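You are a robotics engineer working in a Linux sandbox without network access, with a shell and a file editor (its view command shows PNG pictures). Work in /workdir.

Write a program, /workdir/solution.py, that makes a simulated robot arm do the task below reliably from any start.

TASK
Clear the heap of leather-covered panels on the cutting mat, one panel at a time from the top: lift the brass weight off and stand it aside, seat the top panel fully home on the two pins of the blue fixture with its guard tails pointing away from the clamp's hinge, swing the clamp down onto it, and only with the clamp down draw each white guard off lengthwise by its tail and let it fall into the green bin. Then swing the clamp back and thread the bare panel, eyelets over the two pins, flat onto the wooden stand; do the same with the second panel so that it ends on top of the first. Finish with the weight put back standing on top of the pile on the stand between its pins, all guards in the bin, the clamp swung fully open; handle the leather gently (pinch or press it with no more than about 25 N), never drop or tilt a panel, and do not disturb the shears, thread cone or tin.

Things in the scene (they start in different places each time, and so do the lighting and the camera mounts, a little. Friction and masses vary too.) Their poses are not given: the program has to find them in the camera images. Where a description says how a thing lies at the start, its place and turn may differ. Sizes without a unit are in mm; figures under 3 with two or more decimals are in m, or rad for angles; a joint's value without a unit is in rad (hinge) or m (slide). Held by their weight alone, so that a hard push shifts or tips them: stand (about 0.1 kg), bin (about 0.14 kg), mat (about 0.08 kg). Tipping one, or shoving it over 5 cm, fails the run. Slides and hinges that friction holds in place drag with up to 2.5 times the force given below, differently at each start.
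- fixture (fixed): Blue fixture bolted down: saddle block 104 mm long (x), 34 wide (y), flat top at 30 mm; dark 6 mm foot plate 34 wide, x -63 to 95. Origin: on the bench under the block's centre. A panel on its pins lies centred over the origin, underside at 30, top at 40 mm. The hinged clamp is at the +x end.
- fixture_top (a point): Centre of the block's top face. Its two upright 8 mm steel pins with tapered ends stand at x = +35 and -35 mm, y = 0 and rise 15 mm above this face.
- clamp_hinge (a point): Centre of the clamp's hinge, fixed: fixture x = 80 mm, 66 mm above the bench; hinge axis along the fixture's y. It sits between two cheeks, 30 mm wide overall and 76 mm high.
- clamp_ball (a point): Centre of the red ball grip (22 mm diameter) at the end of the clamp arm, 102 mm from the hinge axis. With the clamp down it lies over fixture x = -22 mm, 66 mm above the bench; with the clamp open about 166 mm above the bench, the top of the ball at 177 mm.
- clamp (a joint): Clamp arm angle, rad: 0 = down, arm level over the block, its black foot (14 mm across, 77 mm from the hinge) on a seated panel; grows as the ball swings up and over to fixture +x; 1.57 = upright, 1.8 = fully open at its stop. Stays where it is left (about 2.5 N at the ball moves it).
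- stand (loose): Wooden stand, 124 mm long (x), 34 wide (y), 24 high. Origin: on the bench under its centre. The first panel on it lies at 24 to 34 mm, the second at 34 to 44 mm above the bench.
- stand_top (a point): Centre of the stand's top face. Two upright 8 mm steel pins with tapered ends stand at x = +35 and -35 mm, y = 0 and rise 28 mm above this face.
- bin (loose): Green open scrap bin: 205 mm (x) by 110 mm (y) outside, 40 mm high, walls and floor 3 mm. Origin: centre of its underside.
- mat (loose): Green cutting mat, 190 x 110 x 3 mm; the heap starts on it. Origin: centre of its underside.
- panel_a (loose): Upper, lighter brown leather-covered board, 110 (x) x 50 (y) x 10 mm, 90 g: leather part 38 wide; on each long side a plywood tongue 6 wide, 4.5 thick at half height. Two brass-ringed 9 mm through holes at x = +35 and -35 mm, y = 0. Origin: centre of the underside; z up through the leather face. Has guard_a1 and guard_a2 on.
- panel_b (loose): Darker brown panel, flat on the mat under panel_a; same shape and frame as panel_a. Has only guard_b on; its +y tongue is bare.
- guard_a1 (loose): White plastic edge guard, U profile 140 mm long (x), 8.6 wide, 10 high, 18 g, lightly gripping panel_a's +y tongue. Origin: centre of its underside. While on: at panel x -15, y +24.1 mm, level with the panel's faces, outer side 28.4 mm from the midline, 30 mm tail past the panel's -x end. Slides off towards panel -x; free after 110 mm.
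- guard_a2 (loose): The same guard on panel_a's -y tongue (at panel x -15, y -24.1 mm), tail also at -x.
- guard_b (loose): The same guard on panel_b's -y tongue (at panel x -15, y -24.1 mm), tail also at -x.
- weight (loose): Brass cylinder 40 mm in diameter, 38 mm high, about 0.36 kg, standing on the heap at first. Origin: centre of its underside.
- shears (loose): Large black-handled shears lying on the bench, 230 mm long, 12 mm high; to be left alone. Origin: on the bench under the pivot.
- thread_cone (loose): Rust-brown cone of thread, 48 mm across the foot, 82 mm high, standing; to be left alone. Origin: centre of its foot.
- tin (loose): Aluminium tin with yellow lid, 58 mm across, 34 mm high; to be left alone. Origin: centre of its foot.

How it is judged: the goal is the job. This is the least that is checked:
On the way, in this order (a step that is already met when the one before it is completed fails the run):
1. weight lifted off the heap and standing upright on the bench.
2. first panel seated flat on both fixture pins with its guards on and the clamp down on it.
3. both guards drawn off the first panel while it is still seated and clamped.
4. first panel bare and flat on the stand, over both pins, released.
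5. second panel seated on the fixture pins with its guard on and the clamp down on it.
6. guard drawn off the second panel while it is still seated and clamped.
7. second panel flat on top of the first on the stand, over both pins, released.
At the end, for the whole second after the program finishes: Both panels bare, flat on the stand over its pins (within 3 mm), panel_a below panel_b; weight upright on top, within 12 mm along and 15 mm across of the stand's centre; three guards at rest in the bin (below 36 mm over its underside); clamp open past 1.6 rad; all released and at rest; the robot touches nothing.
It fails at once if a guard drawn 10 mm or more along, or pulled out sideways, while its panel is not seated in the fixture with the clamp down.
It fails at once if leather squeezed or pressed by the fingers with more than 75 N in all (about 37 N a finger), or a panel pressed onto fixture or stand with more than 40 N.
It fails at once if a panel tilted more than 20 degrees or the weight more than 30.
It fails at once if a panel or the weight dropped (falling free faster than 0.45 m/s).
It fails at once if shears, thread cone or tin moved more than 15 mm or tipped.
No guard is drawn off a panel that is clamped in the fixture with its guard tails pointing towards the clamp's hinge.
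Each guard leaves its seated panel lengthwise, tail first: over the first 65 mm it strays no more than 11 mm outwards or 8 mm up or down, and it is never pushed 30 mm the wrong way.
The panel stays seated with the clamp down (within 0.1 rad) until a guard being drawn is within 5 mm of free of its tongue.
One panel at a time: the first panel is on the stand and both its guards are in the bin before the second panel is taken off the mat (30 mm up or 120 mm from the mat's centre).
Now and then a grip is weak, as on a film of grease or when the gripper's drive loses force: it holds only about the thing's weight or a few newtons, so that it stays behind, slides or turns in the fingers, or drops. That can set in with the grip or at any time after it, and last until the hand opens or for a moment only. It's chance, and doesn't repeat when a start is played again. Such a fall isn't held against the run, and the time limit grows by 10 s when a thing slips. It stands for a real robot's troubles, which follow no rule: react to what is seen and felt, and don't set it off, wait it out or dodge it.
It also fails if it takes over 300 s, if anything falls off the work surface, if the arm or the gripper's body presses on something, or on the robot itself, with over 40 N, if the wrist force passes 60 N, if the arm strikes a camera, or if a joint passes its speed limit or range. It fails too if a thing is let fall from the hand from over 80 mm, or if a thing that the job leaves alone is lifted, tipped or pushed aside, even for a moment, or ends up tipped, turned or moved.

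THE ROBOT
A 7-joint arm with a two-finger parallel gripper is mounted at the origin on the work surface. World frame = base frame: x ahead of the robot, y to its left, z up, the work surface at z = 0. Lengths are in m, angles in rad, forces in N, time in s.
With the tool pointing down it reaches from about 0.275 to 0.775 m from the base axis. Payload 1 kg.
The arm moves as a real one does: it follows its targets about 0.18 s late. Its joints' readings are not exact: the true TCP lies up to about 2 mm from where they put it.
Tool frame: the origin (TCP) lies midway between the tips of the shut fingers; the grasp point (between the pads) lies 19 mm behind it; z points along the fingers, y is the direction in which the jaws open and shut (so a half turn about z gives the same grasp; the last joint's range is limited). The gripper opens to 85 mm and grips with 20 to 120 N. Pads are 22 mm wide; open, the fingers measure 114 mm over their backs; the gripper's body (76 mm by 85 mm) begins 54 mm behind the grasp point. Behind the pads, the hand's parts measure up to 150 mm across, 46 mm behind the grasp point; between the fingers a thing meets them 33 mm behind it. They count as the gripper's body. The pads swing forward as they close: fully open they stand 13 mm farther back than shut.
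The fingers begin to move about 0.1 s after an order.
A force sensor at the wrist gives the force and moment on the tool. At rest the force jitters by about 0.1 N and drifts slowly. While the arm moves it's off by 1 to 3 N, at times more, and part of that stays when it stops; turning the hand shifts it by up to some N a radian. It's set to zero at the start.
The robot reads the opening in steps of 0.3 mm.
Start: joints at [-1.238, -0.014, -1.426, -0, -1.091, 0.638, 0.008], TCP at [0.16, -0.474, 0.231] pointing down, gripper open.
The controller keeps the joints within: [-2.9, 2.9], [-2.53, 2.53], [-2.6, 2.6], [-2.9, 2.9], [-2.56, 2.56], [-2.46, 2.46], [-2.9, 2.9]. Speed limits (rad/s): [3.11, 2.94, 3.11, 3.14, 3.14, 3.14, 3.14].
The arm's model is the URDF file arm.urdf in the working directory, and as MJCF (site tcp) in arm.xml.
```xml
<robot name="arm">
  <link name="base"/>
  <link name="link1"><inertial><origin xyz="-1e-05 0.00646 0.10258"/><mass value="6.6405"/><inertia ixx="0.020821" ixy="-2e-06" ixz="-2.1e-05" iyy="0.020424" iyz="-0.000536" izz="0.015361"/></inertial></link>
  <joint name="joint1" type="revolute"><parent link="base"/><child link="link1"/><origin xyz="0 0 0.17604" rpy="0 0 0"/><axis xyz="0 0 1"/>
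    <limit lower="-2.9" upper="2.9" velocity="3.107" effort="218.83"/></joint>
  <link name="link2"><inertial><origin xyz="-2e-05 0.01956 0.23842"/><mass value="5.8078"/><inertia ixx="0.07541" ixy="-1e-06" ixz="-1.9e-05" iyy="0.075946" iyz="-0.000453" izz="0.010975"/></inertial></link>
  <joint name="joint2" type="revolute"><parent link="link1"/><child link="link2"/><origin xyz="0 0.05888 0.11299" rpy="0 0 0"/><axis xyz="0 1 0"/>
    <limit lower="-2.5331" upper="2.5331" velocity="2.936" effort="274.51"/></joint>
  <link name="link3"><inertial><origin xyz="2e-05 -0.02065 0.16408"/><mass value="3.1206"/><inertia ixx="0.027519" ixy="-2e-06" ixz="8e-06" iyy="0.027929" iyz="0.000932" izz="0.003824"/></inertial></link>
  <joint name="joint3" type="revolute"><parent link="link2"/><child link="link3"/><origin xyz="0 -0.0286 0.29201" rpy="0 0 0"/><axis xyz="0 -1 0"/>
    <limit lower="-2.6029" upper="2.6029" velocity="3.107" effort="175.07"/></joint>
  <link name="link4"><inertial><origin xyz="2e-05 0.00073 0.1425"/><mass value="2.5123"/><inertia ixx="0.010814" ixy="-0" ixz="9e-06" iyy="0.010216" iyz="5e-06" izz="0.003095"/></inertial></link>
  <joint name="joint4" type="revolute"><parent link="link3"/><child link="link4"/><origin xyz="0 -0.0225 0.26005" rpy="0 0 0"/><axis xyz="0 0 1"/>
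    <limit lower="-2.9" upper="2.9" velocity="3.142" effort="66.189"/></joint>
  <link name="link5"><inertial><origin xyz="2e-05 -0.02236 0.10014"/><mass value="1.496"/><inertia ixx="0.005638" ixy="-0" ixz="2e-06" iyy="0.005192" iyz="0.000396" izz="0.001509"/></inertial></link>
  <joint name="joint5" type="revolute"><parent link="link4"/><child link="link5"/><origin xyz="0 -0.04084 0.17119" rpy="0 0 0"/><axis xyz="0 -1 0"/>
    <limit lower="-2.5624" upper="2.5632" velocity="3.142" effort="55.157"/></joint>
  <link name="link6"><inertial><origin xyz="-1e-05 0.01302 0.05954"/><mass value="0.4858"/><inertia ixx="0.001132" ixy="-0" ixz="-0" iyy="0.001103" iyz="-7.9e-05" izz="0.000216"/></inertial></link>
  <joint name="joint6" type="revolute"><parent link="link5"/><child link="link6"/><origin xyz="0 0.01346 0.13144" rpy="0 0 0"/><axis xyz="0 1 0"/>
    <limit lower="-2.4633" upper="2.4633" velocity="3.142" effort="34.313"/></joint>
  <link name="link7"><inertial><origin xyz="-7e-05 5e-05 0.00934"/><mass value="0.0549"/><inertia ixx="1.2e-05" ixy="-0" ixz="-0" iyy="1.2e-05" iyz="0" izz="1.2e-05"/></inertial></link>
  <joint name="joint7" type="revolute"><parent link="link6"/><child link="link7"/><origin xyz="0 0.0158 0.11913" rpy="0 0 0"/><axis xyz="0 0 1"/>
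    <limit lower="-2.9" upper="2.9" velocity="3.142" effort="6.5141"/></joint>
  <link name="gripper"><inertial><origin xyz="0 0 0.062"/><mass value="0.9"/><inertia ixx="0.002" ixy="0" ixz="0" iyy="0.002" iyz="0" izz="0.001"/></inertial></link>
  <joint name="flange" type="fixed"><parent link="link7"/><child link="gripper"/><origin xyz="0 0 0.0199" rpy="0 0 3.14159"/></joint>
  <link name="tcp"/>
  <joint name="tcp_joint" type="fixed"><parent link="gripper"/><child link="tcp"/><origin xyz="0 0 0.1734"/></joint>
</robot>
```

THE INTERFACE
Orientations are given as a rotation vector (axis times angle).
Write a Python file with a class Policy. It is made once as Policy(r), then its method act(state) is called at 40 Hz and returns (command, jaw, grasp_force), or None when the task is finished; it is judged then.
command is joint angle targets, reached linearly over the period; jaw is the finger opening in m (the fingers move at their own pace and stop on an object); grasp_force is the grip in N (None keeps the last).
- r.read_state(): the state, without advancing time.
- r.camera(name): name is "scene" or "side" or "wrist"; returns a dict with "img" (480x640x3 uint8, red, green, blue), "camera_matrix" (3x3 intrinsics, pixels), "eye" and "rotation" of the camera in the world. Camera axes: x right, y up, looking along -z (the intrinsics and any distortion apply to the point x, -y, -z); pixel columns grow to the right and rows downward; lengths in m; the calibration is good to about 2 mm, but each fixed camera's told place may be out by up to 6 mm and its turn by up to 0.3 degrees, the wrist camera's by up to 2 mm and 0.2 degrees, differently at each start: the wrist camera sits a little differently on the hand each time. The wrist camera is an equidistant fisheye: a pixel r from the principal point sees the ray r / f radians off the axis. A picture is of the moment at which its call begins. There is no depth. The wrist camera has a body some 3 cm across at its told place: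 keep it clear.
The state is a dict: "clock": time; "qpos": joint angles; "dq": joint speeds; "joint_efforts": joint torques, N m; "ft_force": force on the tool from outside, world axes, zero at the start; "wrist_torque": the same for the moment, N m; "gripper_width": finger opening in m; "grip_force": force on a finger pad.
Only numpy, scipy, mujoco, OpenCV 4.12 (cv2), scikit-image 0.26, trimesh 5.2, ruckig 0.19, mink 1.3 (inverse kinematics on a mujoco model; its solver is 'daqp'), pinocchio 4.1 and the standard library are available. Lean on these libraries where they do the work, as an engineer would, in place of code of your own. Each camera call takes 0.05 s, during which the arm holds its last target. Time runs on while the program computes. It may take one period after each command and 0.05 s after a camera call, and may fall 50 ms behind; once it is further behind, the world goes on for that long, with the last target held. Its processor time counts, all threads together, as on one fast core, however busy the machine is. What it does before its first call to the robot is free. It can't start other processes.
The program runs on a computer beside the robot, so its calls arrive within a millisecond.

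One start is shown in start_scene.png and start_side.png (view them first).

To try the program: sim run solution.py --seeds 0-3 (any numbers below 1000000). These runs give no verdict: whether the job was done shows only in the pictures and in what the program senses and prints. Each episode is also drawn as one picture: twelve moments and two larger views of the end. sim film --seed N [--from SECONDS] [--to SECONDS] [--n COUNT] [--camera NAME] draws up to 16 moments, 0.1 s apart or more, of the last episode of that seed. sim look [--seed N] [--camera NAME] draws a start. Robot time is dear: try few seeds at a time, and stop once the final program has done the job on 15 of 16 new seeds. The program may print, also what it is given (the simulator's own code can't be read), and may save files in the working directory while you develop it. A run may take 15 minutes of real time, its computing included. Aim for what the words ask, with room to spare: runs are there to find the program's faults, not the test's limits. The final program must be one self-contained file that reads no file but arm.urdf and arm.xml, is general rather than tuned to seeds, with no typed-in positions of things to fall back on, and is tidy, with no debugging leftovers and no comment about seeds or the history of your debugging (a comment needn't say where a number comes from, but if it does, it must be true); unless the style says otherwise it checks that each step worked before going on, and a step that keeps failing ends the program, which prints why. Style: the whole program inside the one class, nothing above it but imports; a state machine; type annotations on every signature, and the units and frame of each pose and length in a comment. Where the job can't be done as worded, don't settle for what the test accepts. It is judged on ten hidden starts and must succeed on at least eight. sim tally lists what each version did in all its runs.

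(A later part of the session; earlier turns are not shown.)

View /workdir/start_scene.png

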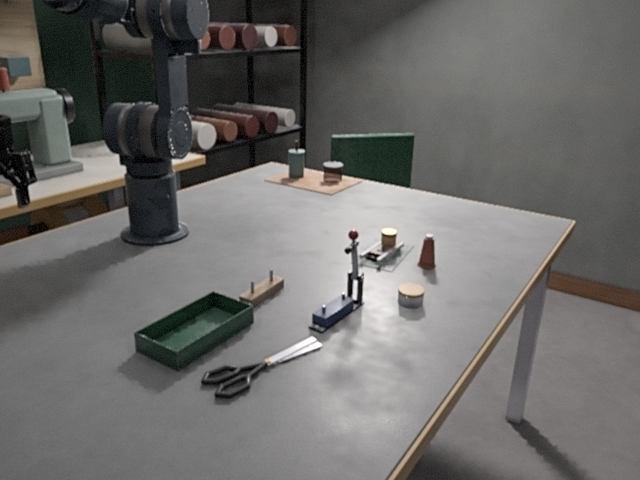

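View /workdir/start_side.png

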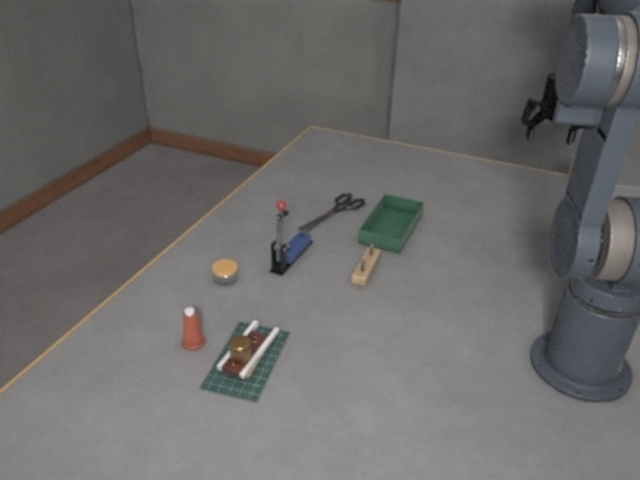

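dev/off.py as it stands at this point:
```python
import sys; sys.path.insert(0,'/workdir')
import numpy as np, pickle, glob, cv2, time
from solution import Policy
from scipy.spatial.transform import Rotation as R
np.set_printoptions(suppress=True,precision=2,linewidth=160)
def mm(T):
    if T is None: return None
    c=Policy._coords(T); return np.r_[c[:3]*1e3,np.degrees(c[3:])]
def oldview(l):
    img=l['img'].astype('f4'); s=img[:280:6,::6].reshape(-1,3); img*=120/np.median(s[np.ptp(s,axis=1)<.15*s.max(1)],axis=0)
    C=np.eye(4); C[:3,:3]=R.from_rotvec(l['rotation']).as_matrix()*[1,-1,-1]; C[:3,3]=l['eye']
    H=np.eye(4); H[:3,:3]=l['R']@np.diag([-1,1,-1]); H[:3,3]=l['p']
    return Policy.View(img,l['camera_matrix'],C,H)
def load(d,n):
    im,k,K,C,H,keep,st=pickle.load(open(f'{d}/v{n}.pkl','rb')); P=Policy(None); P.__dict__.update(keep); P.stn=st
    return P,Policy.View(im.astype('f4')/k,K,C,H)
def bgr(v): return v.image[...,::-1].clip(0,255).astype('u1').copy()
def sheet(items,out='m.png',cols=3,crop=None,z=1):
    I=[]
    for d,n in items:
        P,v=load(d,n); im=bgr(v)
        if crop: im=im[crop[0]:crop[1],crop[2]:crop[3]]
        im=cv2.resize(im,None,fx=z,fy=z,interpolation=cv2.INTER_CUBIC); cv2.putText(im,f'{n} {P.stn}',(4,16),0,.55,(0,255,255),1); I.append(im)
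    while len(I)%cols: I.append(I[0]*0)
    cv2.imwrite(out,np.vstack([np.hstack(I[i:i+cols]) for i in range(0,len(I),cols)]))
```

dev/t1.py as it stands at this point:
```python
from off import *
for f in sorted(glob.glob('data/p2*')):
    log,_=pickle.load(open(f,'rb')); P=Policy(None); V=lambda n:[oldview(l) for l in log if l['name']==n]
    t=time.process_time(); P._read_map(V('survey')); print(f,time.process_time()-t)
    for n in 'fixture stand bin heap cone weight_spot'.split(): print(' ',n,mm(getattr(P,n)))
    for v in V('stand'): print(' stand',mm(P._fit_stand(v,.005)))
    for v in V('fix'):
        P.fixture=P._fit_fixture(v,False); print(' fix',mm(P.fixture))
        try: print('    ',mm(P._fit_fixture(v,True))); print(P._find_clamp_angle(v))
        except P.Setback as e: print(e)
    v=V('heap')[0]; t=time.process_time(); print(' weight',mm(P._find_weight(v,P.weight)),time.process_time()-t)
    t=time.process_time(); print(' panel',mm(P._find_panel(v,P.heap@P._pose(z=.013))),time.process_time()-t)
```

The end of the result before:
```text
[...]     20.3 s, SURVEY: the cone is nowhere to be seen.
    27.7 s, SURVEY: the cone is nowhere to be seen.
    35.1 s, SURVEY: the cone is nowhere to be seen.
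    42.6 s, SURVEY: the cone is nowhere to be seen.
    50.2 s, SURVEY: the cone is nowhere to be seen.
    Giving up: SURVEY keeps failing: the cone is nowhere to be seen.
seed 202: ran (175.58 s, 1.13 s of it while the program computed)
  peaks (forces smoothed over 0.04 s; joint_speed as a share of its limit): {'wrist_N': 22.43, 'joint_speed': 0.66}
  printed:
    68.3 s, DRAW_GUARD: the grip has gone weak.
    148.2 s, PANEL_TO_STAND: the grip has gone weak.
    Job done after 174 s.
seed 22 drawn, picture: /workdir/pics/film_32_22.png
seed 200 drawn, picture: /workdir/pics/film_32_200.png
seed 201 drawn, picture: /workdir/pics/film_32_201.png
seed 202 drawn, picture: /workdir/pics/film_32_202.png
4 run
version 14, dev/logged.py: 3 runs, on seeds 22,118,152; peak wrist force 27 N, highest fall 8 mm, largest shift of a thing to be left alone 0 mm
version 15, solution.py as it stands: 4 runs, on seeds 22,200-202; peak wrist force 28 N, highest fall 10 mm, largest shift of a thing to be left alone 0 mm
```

```bash
cd /workdir; sim film --seed 201 --from 1 --to 5.3 --n 12 --camera wrist; sim look --seed 201
```

View /workdir/pics/film_32_201.png

View /workdir/pics/film_32_22.png

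```text
picture: /workdir/pics/part_1_201.png
picture: /workdir/pics/look_95.png
```

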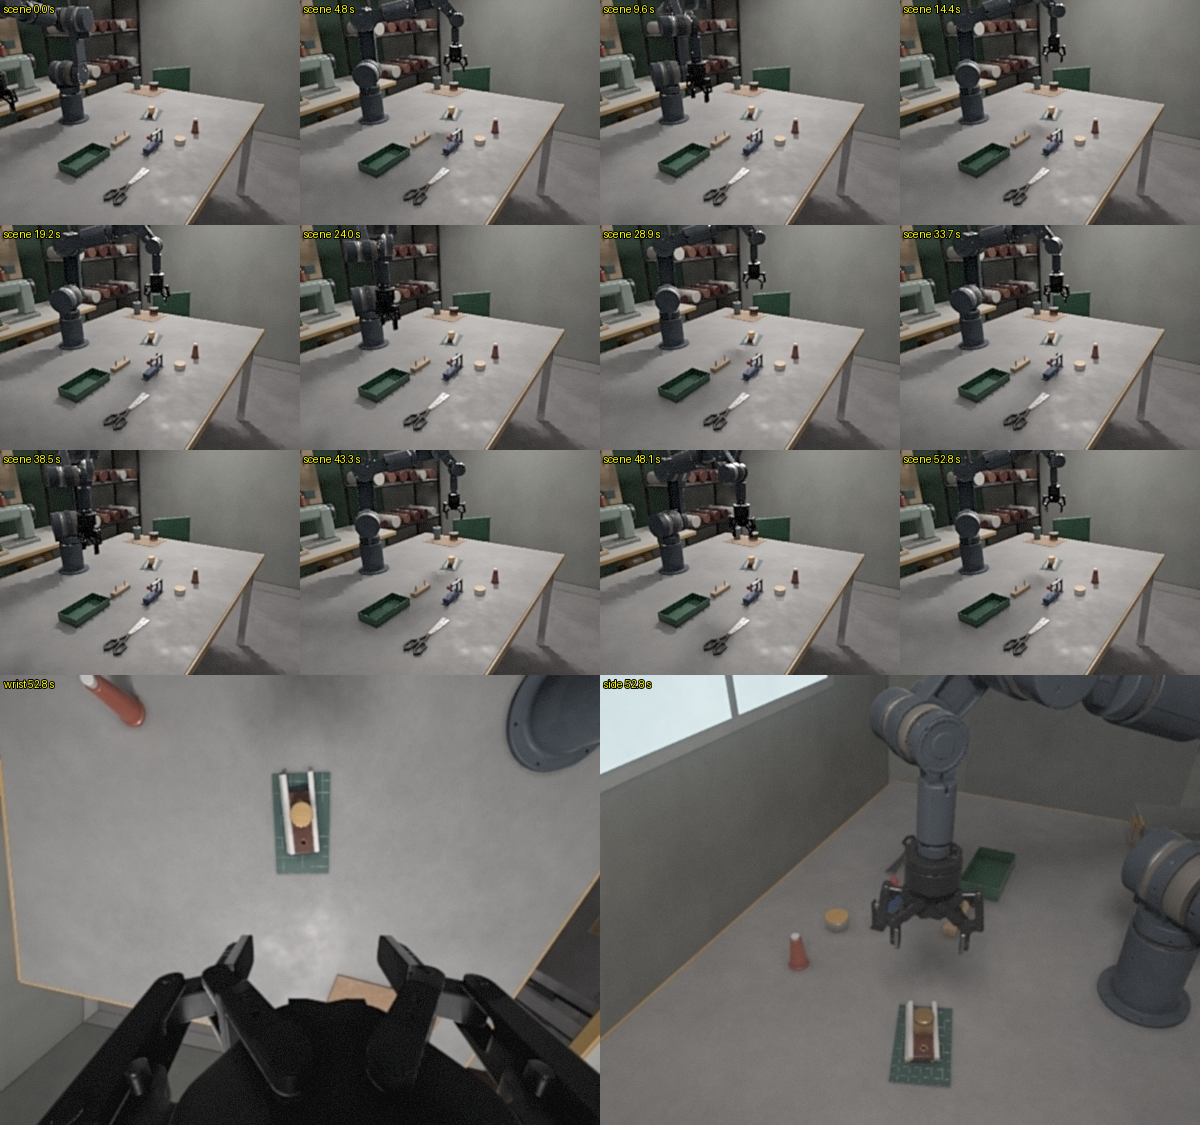

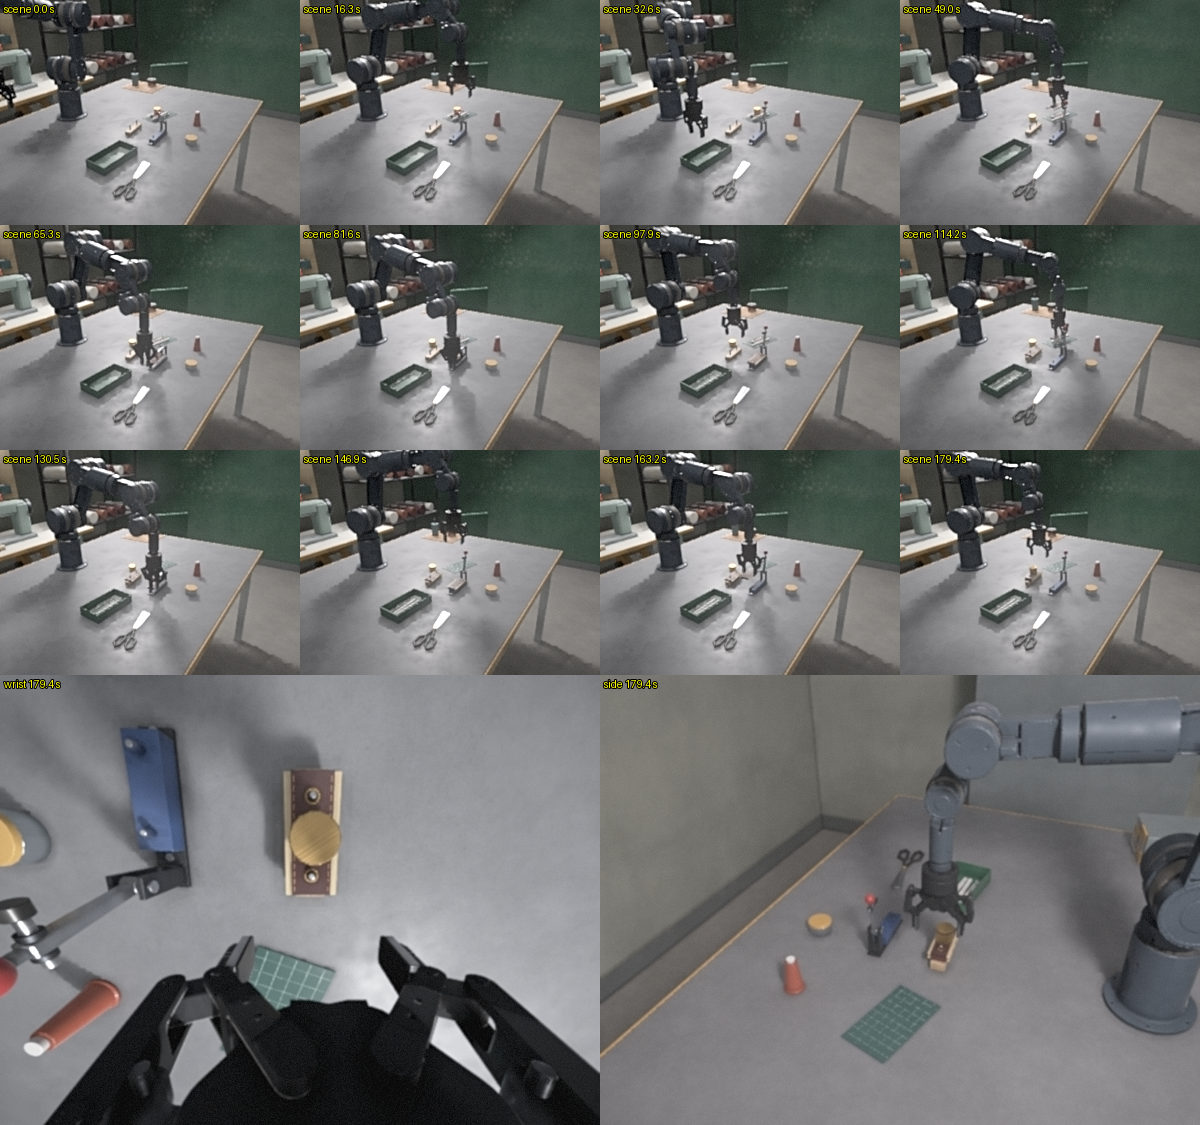

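```bash
cd /workdir; cat > dev/sv_tail.py <<'E'

import pickle, os, time
_Base = Policy
class Policy(_Base):
    def _read_map(s, views):
        os.makedirs('sv',exist_ok=True); f=f'sv/{time.time()*1e3%1e9:.0f}_{os.getpid()}.pkl'
        out=[]
        for v in views:
            k=255/max(255,v.image.max()); out.append((cv2.convertScaleAbs(v.image,alpha=k),k,v.intrinsics,v.camera,v.hand))
        pickle.dump(out,open(f,'wb')); print(f); s.over=True
    def act(s,st):
        return None if getattr(s,'over',0) else super().act(st)
E
cat solution.py dev/sv_tail.py > dev/survey.py; sim run dev/survey.py --seeds 201,300-318 2>&1 | grep -v "peaks\|printed\|drawn" | paste - - | cut -c1-120
```

```text
seed 201: ran (6.72 s)	    sv/226680329_15762.pkl
seed 300: ran (6.72 s)	    sv/226684572_15764.pkl
seed 301: ran (6.72 s)	    sv/226685968_15766.pkl
seed 302: ran (6.72 s)	    sv/226685781_15772.pkl
seed 303: ran (6.72 s)	    sv/226705647_16167.pkl
seed 304: ran (6.72 s)	    sv/226711564_16299.pkl
seed 305: ran (6.72 s)	    sv/226711109_16302.pkl
seed 306: ran (6.72 s)	    sv/226708974_16305.pkl
seed 307: ran (6.72 s)	    sv/226730360_16914.pkl
seed 308: ran (6.72 s)	    sv/226733554_17003.pkl
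seed 309: ran (6.72 s)	    sv/226739086_17006.pkl
seed 310: ran (6.72 s)	    sv/226737268_17009.pkl
seed 311: ran (6.72 s)	    sv/226756030_17575.pkl
seed 312: ran (6.72 s)	    sv/226760266_17630.pkl
seed 313: ran (6.72 s)	    sv/226762322_17710.pkl
seed 314: ran (6.72 s)	    sv/226763795_17722.pkl
seed 315: ran (6.72 s)	    sv/226783482_18246.pkl
seed 316: ran (6.72 s)	    sv/226786515_18412.pkl
seed 317: ran (6.72 s)	    sv/226786686_18415.pkl
seed 318: ran (6.72 s)	    sv/226790399_18418.pkl
20 run
```

```bash
cd /workdir; cat > dev/t14.py <<'E'
from off import *
ims=[]
for f in sorted(glob.glob('sv/*.pkl')):
    V=[Policy.View(im.astype('f4')/k,K,C,H) for im,k,K,C,H in pickle.load(open(f,'rb'))]
    P=Policy(None); e=''
    try: P._read_map(V)
    except P.Setback as x: e=x
    pts=P._grid(P._pose(.55,0.05,.025),(.42,.6),.0028); M=np.full(pts.shape,60,'f4'); off=np.full(pts.shape[:2],9.)
    for v in V:
        u,w=np.moveaxis(P._project(v,pts),-1,0); a=np.linalg.norm(pts[...,:2]-v.camera[:2,3],axis=-1); use=(u>4)&(u<635)&(w>4)&(w<295)&(a<off); M[use]=P._sample(v,pts)[use]; off[use]=a[use]
    M=np.ascontiguousarray(M[...,::-1].clip(0,255).astype('u1'))
    px=lambda p:(int((p[1]-pts[0,0,1])/.0028),int((p[0]-pts[0,0,0])/.0028))
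    cv2.circle(M,px((0,0)),int(.84/.0028),(0,0,0),1)
    for n in 'fixture stand bin heap cone'.split():
        T=getattr(P,n); cv2.arrowedLine(M,px(T[:3,3]),px((T@P._pose(.05))[:3,3]),(0,255,255),1)
    if not e:
        lane=P._grid(P.fixture@P._pose(P.LANE_X),P.LANE_HALF,.005); e=round(P._outside_bin(lane,P.bin).min()*1e3)
        w=P._free_spot([P.heap,P.heap,P.stand],P.WEIGHT); cv2.circle(M,px(w[:3,3]),7,(255,255,0),1)
    cv2.putText(M,f[8:12]+' '+str(e),(4,16),0,.5,(0,255,255)); ims.append(M)
    print(f,e,[round(np.hypot(*getattr(P,n)[:2,3]),2) for n in 'fixture stand bin heap cone'.split()])
cv2.imwrite('m.png',np.vstack([np.hstack(ims[i:i+4]) for i in range(0,len(ims),4)]))
E
python dev/t14.py | sed 's/np.float64//g'
```

View /workdir/m.png

```text
sv/226680329_15762.pkl the cone is nowhere to be seen [(0.0), (0.45), (0.53), (0.48), (0.0)]
sv/226684572_15764.pkl 175 [(0.7), (0.61), (0.42), (0.52), (0.73)]
sv/226685781_15772.pkl 175 [(0.66), (0.48), (0.5), (0.54), (0.73)]
sv/226685968_15766.pkl 43 [(0.58), (0.44), (0.44), (0.67), (0.74)]
sv/226705647_16167.pkl 17 [(0.56), (0.49), (0.44), (0.51), (0.73)]
sv/226708974_16305.pkl 18 [(0.57), (0.46), (0.45), (0.61), (0.76)]
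sv/226711109_16302.pkl the cone is nowhere to be seen [(0.0), (0.59), (0.46), (0.53), (0.0)]
sv/226711564_16299.pkl 175 [(0.7), (0.53), (0.51), (0.46), (0.78)]
sv/226730360_16914.pkl 33 [(0.56), (0.5), (0.44), (0.55), (0.74)]
sv/226733554_17003.pkl 20 [(0.69), (0.52), (0.66), (0.47), (0.75)]
sv/226737268_17009.pkl 136 [(0.68), (0.51), (0.5), (0.54), (0.8)]
sv/226739086_17006.pkl 134 [(0.69), (0.53), (0.53), (0.46), (0.79)]
sv/226756030_17575.pkl 192 [(0.7), (0.54), (0.46), (0.55), (0.75)]
sv/226760266_17630.pkl 39 [(0.6), (0.51), (0.44), (0.54), (0.77)]
sv/226762322_17710.pkl 66 [(0.65), (0.56), (0.49), (0.48), (0.77)]
sv/226763795_17722.pkl the cone is nowhere to be seen [(0.0), (0.44), (0.61), (0.69), (0.0)]
sv/226783482_18246.pkl 26 [(0.61), (0.47), (0.61), (0.54), (0.75)]
sv/226786515_18412.pkl 120 [(0.67), (0.48), (0.5), (0.58), (0.75)]
sv/226786686_18415.pkl 56 [(0.68), (0.56), (0.53), (0.6), (0.74)]
sv/226790399_18418.pkl 166 [(0.62), (0.44), (0.44), (0.62), (0.8)]
```

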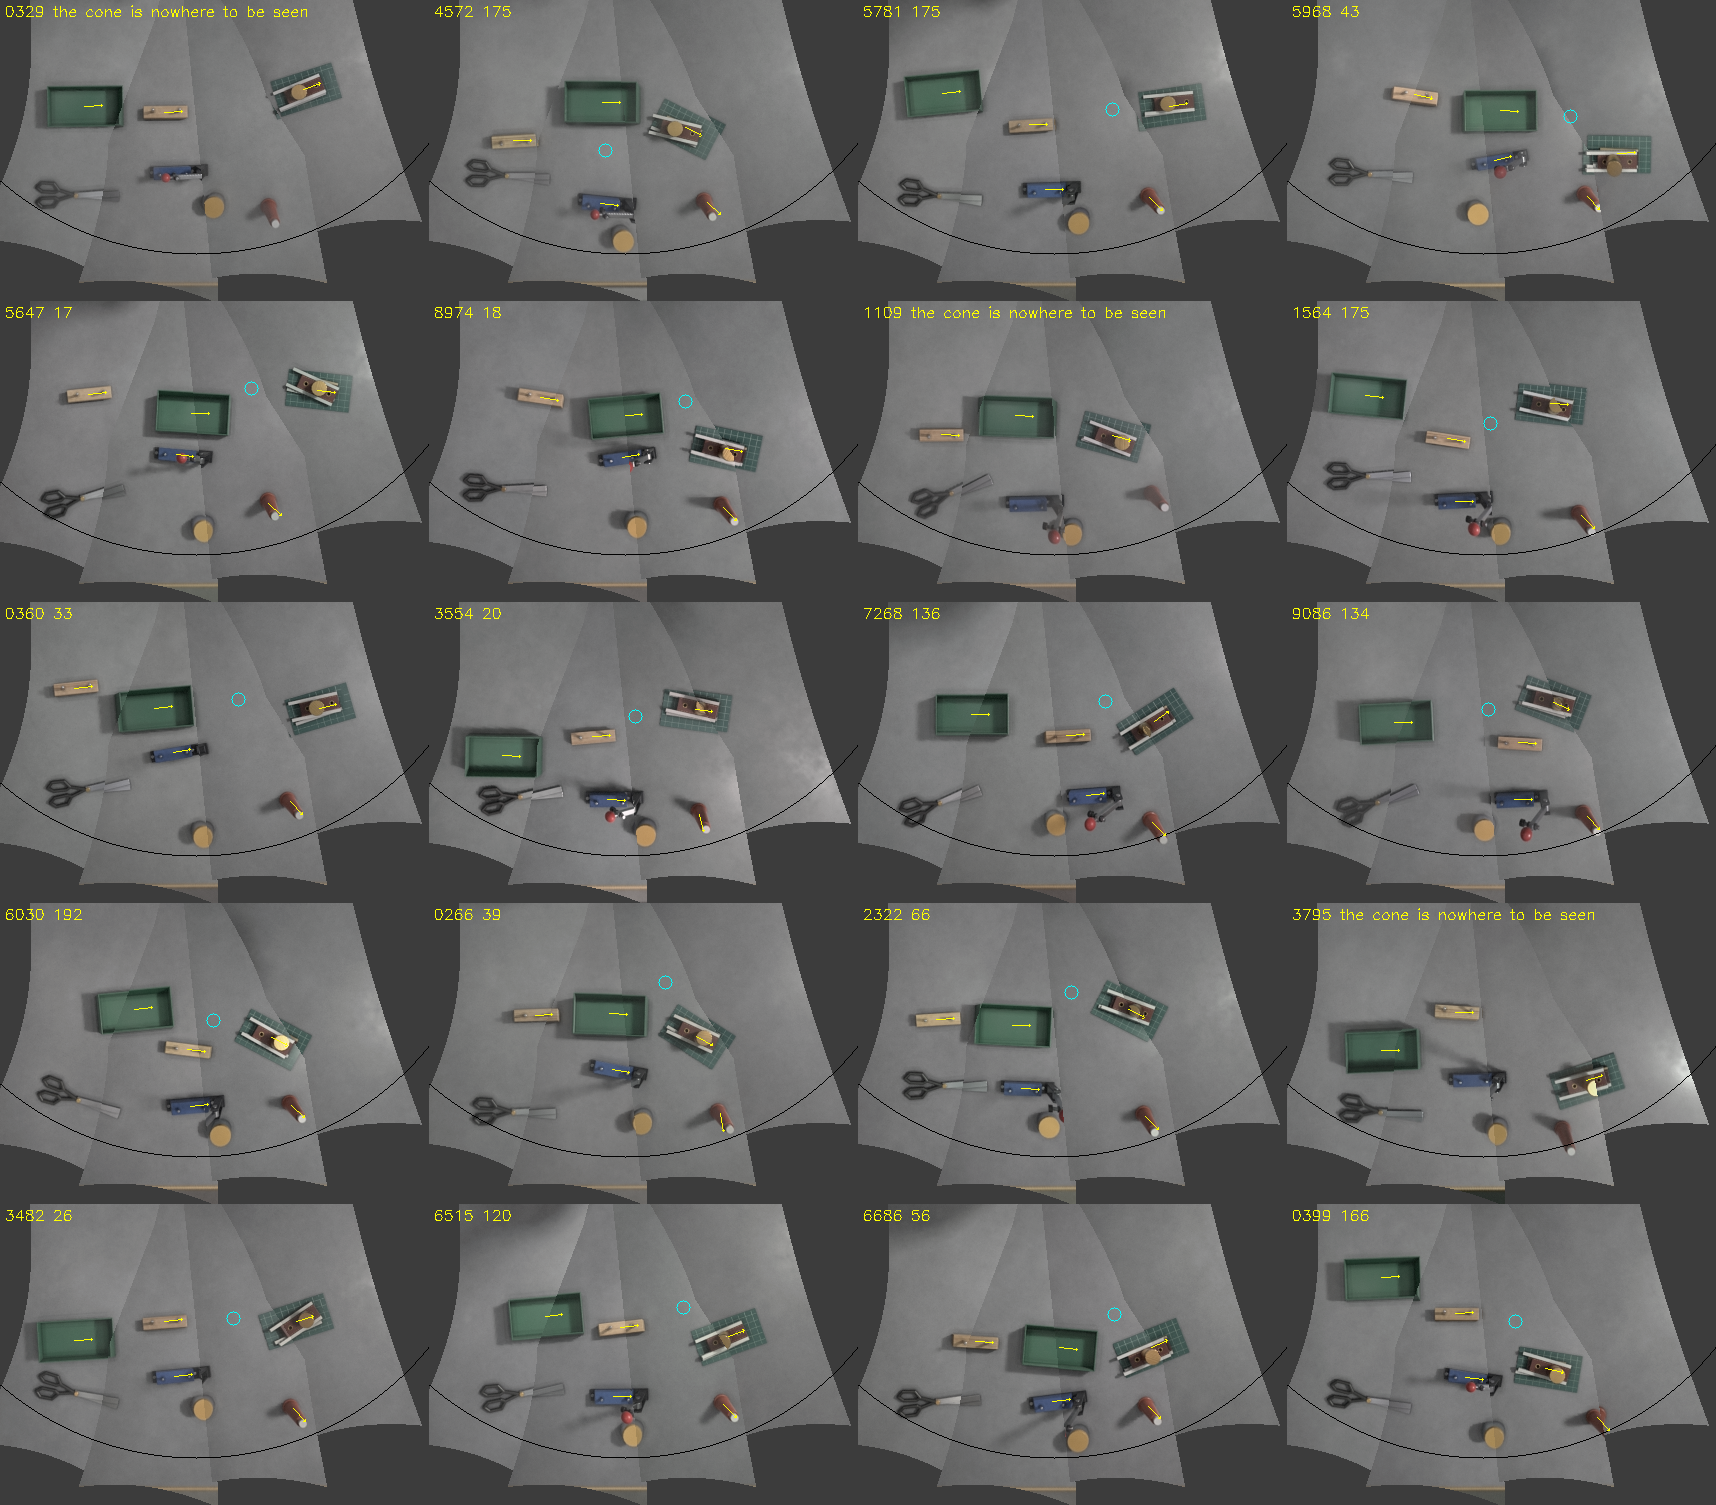

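```bash
cd /workdir; cat > dev/t15.py <<'E'
from off import *
sets=[(f[8:12],[Policy.View(im.astype('f4')/k,K,C,H) for im,k,K,C,H in pickle.load(open(f,'rb'))]) for f in sorted(glob.glob('sv/*.pkl'))]
seen=set()
for d in sorted(glob.glob('data/r*'))[2:]:
    sets.append((d[-5:],[load(d,i)[1] for i in range(4)]))
from scipy import ndimage
for n,V in sets:
    P=Policy(None); sc=[]; T=[]
    t0=P._tints
    def tt(x):
        r=t0(x); T.append(r); return r
    P._tints=tt
    f2=cv2.filter2D; cur=[]
    def ff(*a):
        r=f2(*a); cur.append(r.max()); return r
    m0=P._match
    def mt(*a):
        cur.clear(); cv2.filter2D=ff
        try: r=m0(*a)
        except P.Setback: r=np.eye(4)
        cv2.filter2D=f2; sc.append(round(float(max(cur)),2)); return r
    P._match=mt; P._read_map(V); t=T[0]
    def q(k,pose,half,qq):
        m=np.all(np.abs(P._apply(np.linalg.inv(pose),P.map_points)[...,:2])<half,axis=-1); return np.quantile(t[k][m],qq).round(2)
    r=ndimage.uniform_filter(t[P.RED],6); r[np.linalg.norm(P.map_points-P.heap[:3,3],axis=-1)<.11]=0; r[np.linalg.norm(P.map_points-P.fixture[:3,3],axis=-1)<.15]=0
    print(n,'bin mat stand cone fix',sc,'binG',q(P.GREEN,P.bin,(.09,.045),[.1,.5]),'matG',q(P.GREEN,P.heap,(.09,.05),[.7]),'stW',q(P.WARM,P.stand,(.05,.01),[.3]),'stR',q(P.RED,P.stand,(.05,.01),[.8]),'fixB',q(P.BLUE,P.fixture,(.045,.012),[.5,.8]),'coneR',r.max().round(2))
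E
python dev/t15.py
```

```text
0329 bin mat stand cone fix [0.99, 0.49, 0.98, 0.21, 0.51] binG [0.1  0.12] matG [0.08] stW [0.15] stR [0.07] fixB [0.18 0.23] coneR 0.15
4572 bin mat stand cone fix [0.97, 0.49, 0.97, 0.36, 0.88] binG [0.09 0.12] matG [0.07] stW [0.13] stR [0.05] fixB [0.18 0.21] coneR 0.16
5781 bin mat stand cone fix [0.99, 0.52, 0.96, 0.76, 0.98] binG [0.1  0.13] matG [0.08] stW [0.13] stR [0.06] fixB [0.23 0.23] coneR 0.19
5968 bin mat stand cone fix [1.0, 0.48, 0.98, 0.72, 0.74] binG [0.1  0.12] matG [0.09] stW [0.15] stR [0.08] fixB [0.18 0.2 ] coneR 0.18
5647 bin mat stand cone fix [0.98, 0.53, 0.97, 0.69, 0.65] binG [0.12 0.13] matG [0.1] stW [0.14] stR [0.06] fixB [0.2  0.23] coneR 0.2
8974 bin mat stand cone fix [0.99, 0.54, 0.98, 0.72, 0.83] binG [0.11 0.13] matG [0.08] stW [0.15] stR [0.08] fixB [0.2 0.2] coneR 0.2
1109 bin mat stand cone fix [0.97, 0.46, 0.98, 0.28, 0.78] binG [0.08 0.1 ] matG [0.05] stW [0.14] stR [0.08] fixB [0.16 0.18] coneR 0.1
1564 bin mat stand cone fix [0.99, 0.57, 0.95, 0.67, 0.94] binG [0.09 0.11] matG [0.09] stW [0.15] stR [0.08] fixB [0.19 0.2 ] coneR 0.17
0360 bin mat stand cone fix [0.99, 0.49, 0.96, 0.72, 0.9] binG [0.12 0.13] matG [0.09] stW [0.15] stR [0.08] fixB [0.21 0.22] coneR 0.19
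3554 bin mat stand cone fix [0.97, 0.51, 0.97, 0.7, 0.95] binG [0.1  0.11] matG [0.07] stW [0.14] stR [0.07] fixB [0.2 0.2] coneR 0.2
7268 bin mat stand cone fix [0.99, 0.56, 0.98, 0.79, 0.96] binG [0.1  0.12] matG [0.08] stW [0.16] stR [0.09] fixB [0.22 0.22] coneR 0.22
9086 bin mat stand cone fix [0.98, 0.51, 0.97, 0.6, 0.94] binG [0.09 0.11] matG [0.06] stW [0.15] stR [0.08] fixB [0.2  0.22] coneR 0.17
6030 bin mat stand cone fix [1.0, 0.51, 0.99, 0.72, 0.97] binG [0.11 0.12] matG [0.08] stW [0.15] stR [0.06] fixB [0.21 0.22] coneR 0.19
0266 bin mat stand cone fix [0.99, 0.51, 0.98, 0.36, 0.94] binG [0.1  0.12] matG [0.07] stW [0.14] stR [0.06] fixB [0.22 0.22] coneR 0.16
2322 bin mat stand cone fix [0.98, 0.59, 0.98, 0.76, 0.91] binG [0.12 0.13] matG [0.1] stW [0.16] stR [0.05] fixB [0.2  0.21] coneR 0.19
3795 bin mat stand cone fix [0.99, 0.39, 0.98, 0.02, 0.9] binG [0.11 0.13] matG [0.06] stW [0.15] stR [0.06] fixB [0.19 0.2 ] coneR 0.13
3482 bin mat stand cone fix [0.97, 0.5, 0.96, 0.69, 0.94] binG [0.1  0.13] matG [0.07] stW [0.14] stR [0.07] fixB [0.19 0.2 ] coneR 0.18
6515 bin mat stand cone fix [1.0, 0.56, 0.98, 0.72, 0.97] binG [0.1  0.13] matG [0.09] stW [0.15] stR [0.07] fixB [0.21 0.22] coneR 0.19
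6686 bin mat stand cone fix [1.0, 0.54, 0.98, 0.78, 0.96] binG [0.11 0.14] matG [0.1] stW [0.16] stR [0.07] fixB [0.22 0.23] coneR 0.21
0399 bin mat stand cone fix [0.99, 0.5, 0.97, 0.74, 0.8] binG [0.1  0.12] matG [0.09] stW [0.16] stR [0.07] fixB [0.21 0.22] coneR 0.19
_9928 bin mat stand cone fix [1.0, 0.56, 0.98, 0.68, 0.94] binG [0.12 0.14] matG [0.09] stW [0.16] stR [0.08] fixB [0.22 0.23] coneR 0.19
15618 bin mat stand cone fix [1.0, 0.5, 0.98, 0.67, 0.9] binG [0.09 0.12] matG [0.07] stW [0.16] stR [0.08] fixB [0.22 0.23] coneR 0.17
15615 bin mat stand cone fix [0.99, 0.53, 0.98, 0.71, 0.94] binG [0.11 0.14] matG [0.09] stW [0.16] stR [0.08] fixB [0.21 0.22] coneR 0.2
15620 bin mat stand cone fix [0.98, 0.56, 0.99, 0.79, 0.94] binG [0.11 0.12] matG [0.09] stW [0.16] stR [0.08] fixB [0.2  0.21] coneR 0.2
15622 bin mat stand cone fix [1.0, 0.52, 0.97, 0.65, 0.94] binG [0.11 0.13] matG [0.07] stW [0.15] stR [0.08] fixB [0.16 0.19] coneR 0.21
26032 bin mat stand cone fix [0.99, 0.53, 0.98, 0.71, 0.94] binG [0.11 0.14] matG [0.09] stW [0.16] stR [0.08] fixB [0.21 0.22] coneR 0.2
26034 bin mat stand cone fix [0.98, 0.56, 0.99, 0.79, 0.94] binG [0.11 0.12] matG [0.09] stW [0.16] stR [0.08] fixB [0.2  0.21] coneR 0.2
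26037 bin mat stand cone fix [0.98, 0.56, 0.98, 0.64, 0.73] binG [0.12 0.14] matG [0.09] stW [0.15] stR [0.06] fixB [0.16 0.18] coneR 0.16
26042 bin mat stand cone fix [0.99, 0.56, 0.96, 0.7, 0.89] binG [0.09 0.11] matG [0.09] stW [0.15] stR [0.08] fixB [0.23 0.25] coneR 0.18
_3678 bin mat stand cone fix [0.99, 0.57, 0.98, 0.76, 0.94] binG [0.11 0.13] matG [0.09] stW [0.14] stR [0.06] fixB [0.22 0.23] coneR 0.23
_3682 bin mat stand cone fix [0.98, 0.56, 0.98, 0.6, 0.96] binG [0.11 0.13] matG [0.08] stW [0.16] stR [0.09] fixB [0.23 0.24] coneR 0.19
_3684 bin mat stand cone fix [0.98, 0.56, 0.97, 0.75, 0.96] binG [0.11 0.12] matG [0.09] stW [0.16] stR [0.07] fixB [0.23 0.24] coneR 0.19
_3688 bin mat stand cone fix [1.0, 0.53, 0.99, 0.77, 0.97] binG [0.11 0.13] matG [0.09] stW [0.15] stR [0.07] fixB [0.22 0.23] coneR 0.2
20893 bin mat stand cone fix [1.0, 0.44, 0.97, 0.74, 0.56] binG [0.11 0.12] matG [0.07] stW [0.14] stR [0.06] fixB [0.11 0.21] coneR 0.18
20895 bin mat stand cone fix [1.0, 0.51, 0.98, 0.73, 0.96] binG [0.11 0.13] matG [0.09] stW [0.14] stR [0.06] fixB [0.23 0.24] coneR 0.19
20891 bin mat stand cone fix [0.98, 0.53, 0.98, 0.73, 0.83] binG [0.1  0.13] matG [0.08] stW [0.15] stR [0.08] fixB [0.2  0.22] coneR 0.2
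20901 bin mat stand cone fix [0.99, 0.57, 0.98, 0.76, 0.94] binG [0.11 0.13] matG [0.09] stW [0.14] stR [0.06] fixB [0.22 0.23] coneR 0.23
32610 bin mat stand cone fix [0.98, 0.53, 0.98, 0.73, 0.83] binG [0.1  0.13] matG [0.08] stW [0.15] stR [0.08] fixB [0.2  0.22] coneR 0.2
32608 bin mat stand cone fix [0.99, 0.55, 0.98, 0.77, 0.96] binG [0.1  0.12] matG [0.08] stW [0.15] stR [0.07] fixB [0.23 0.24] coneR 0.2
32606 bin mat stand cone fix [0.99, 0.57, 0.98, 0.76, 0.94] binG [0.11 0.13] matG [0.09] stW [0.14] stR [0.06] fixB [0.22 0.23] coneR 0.23
```

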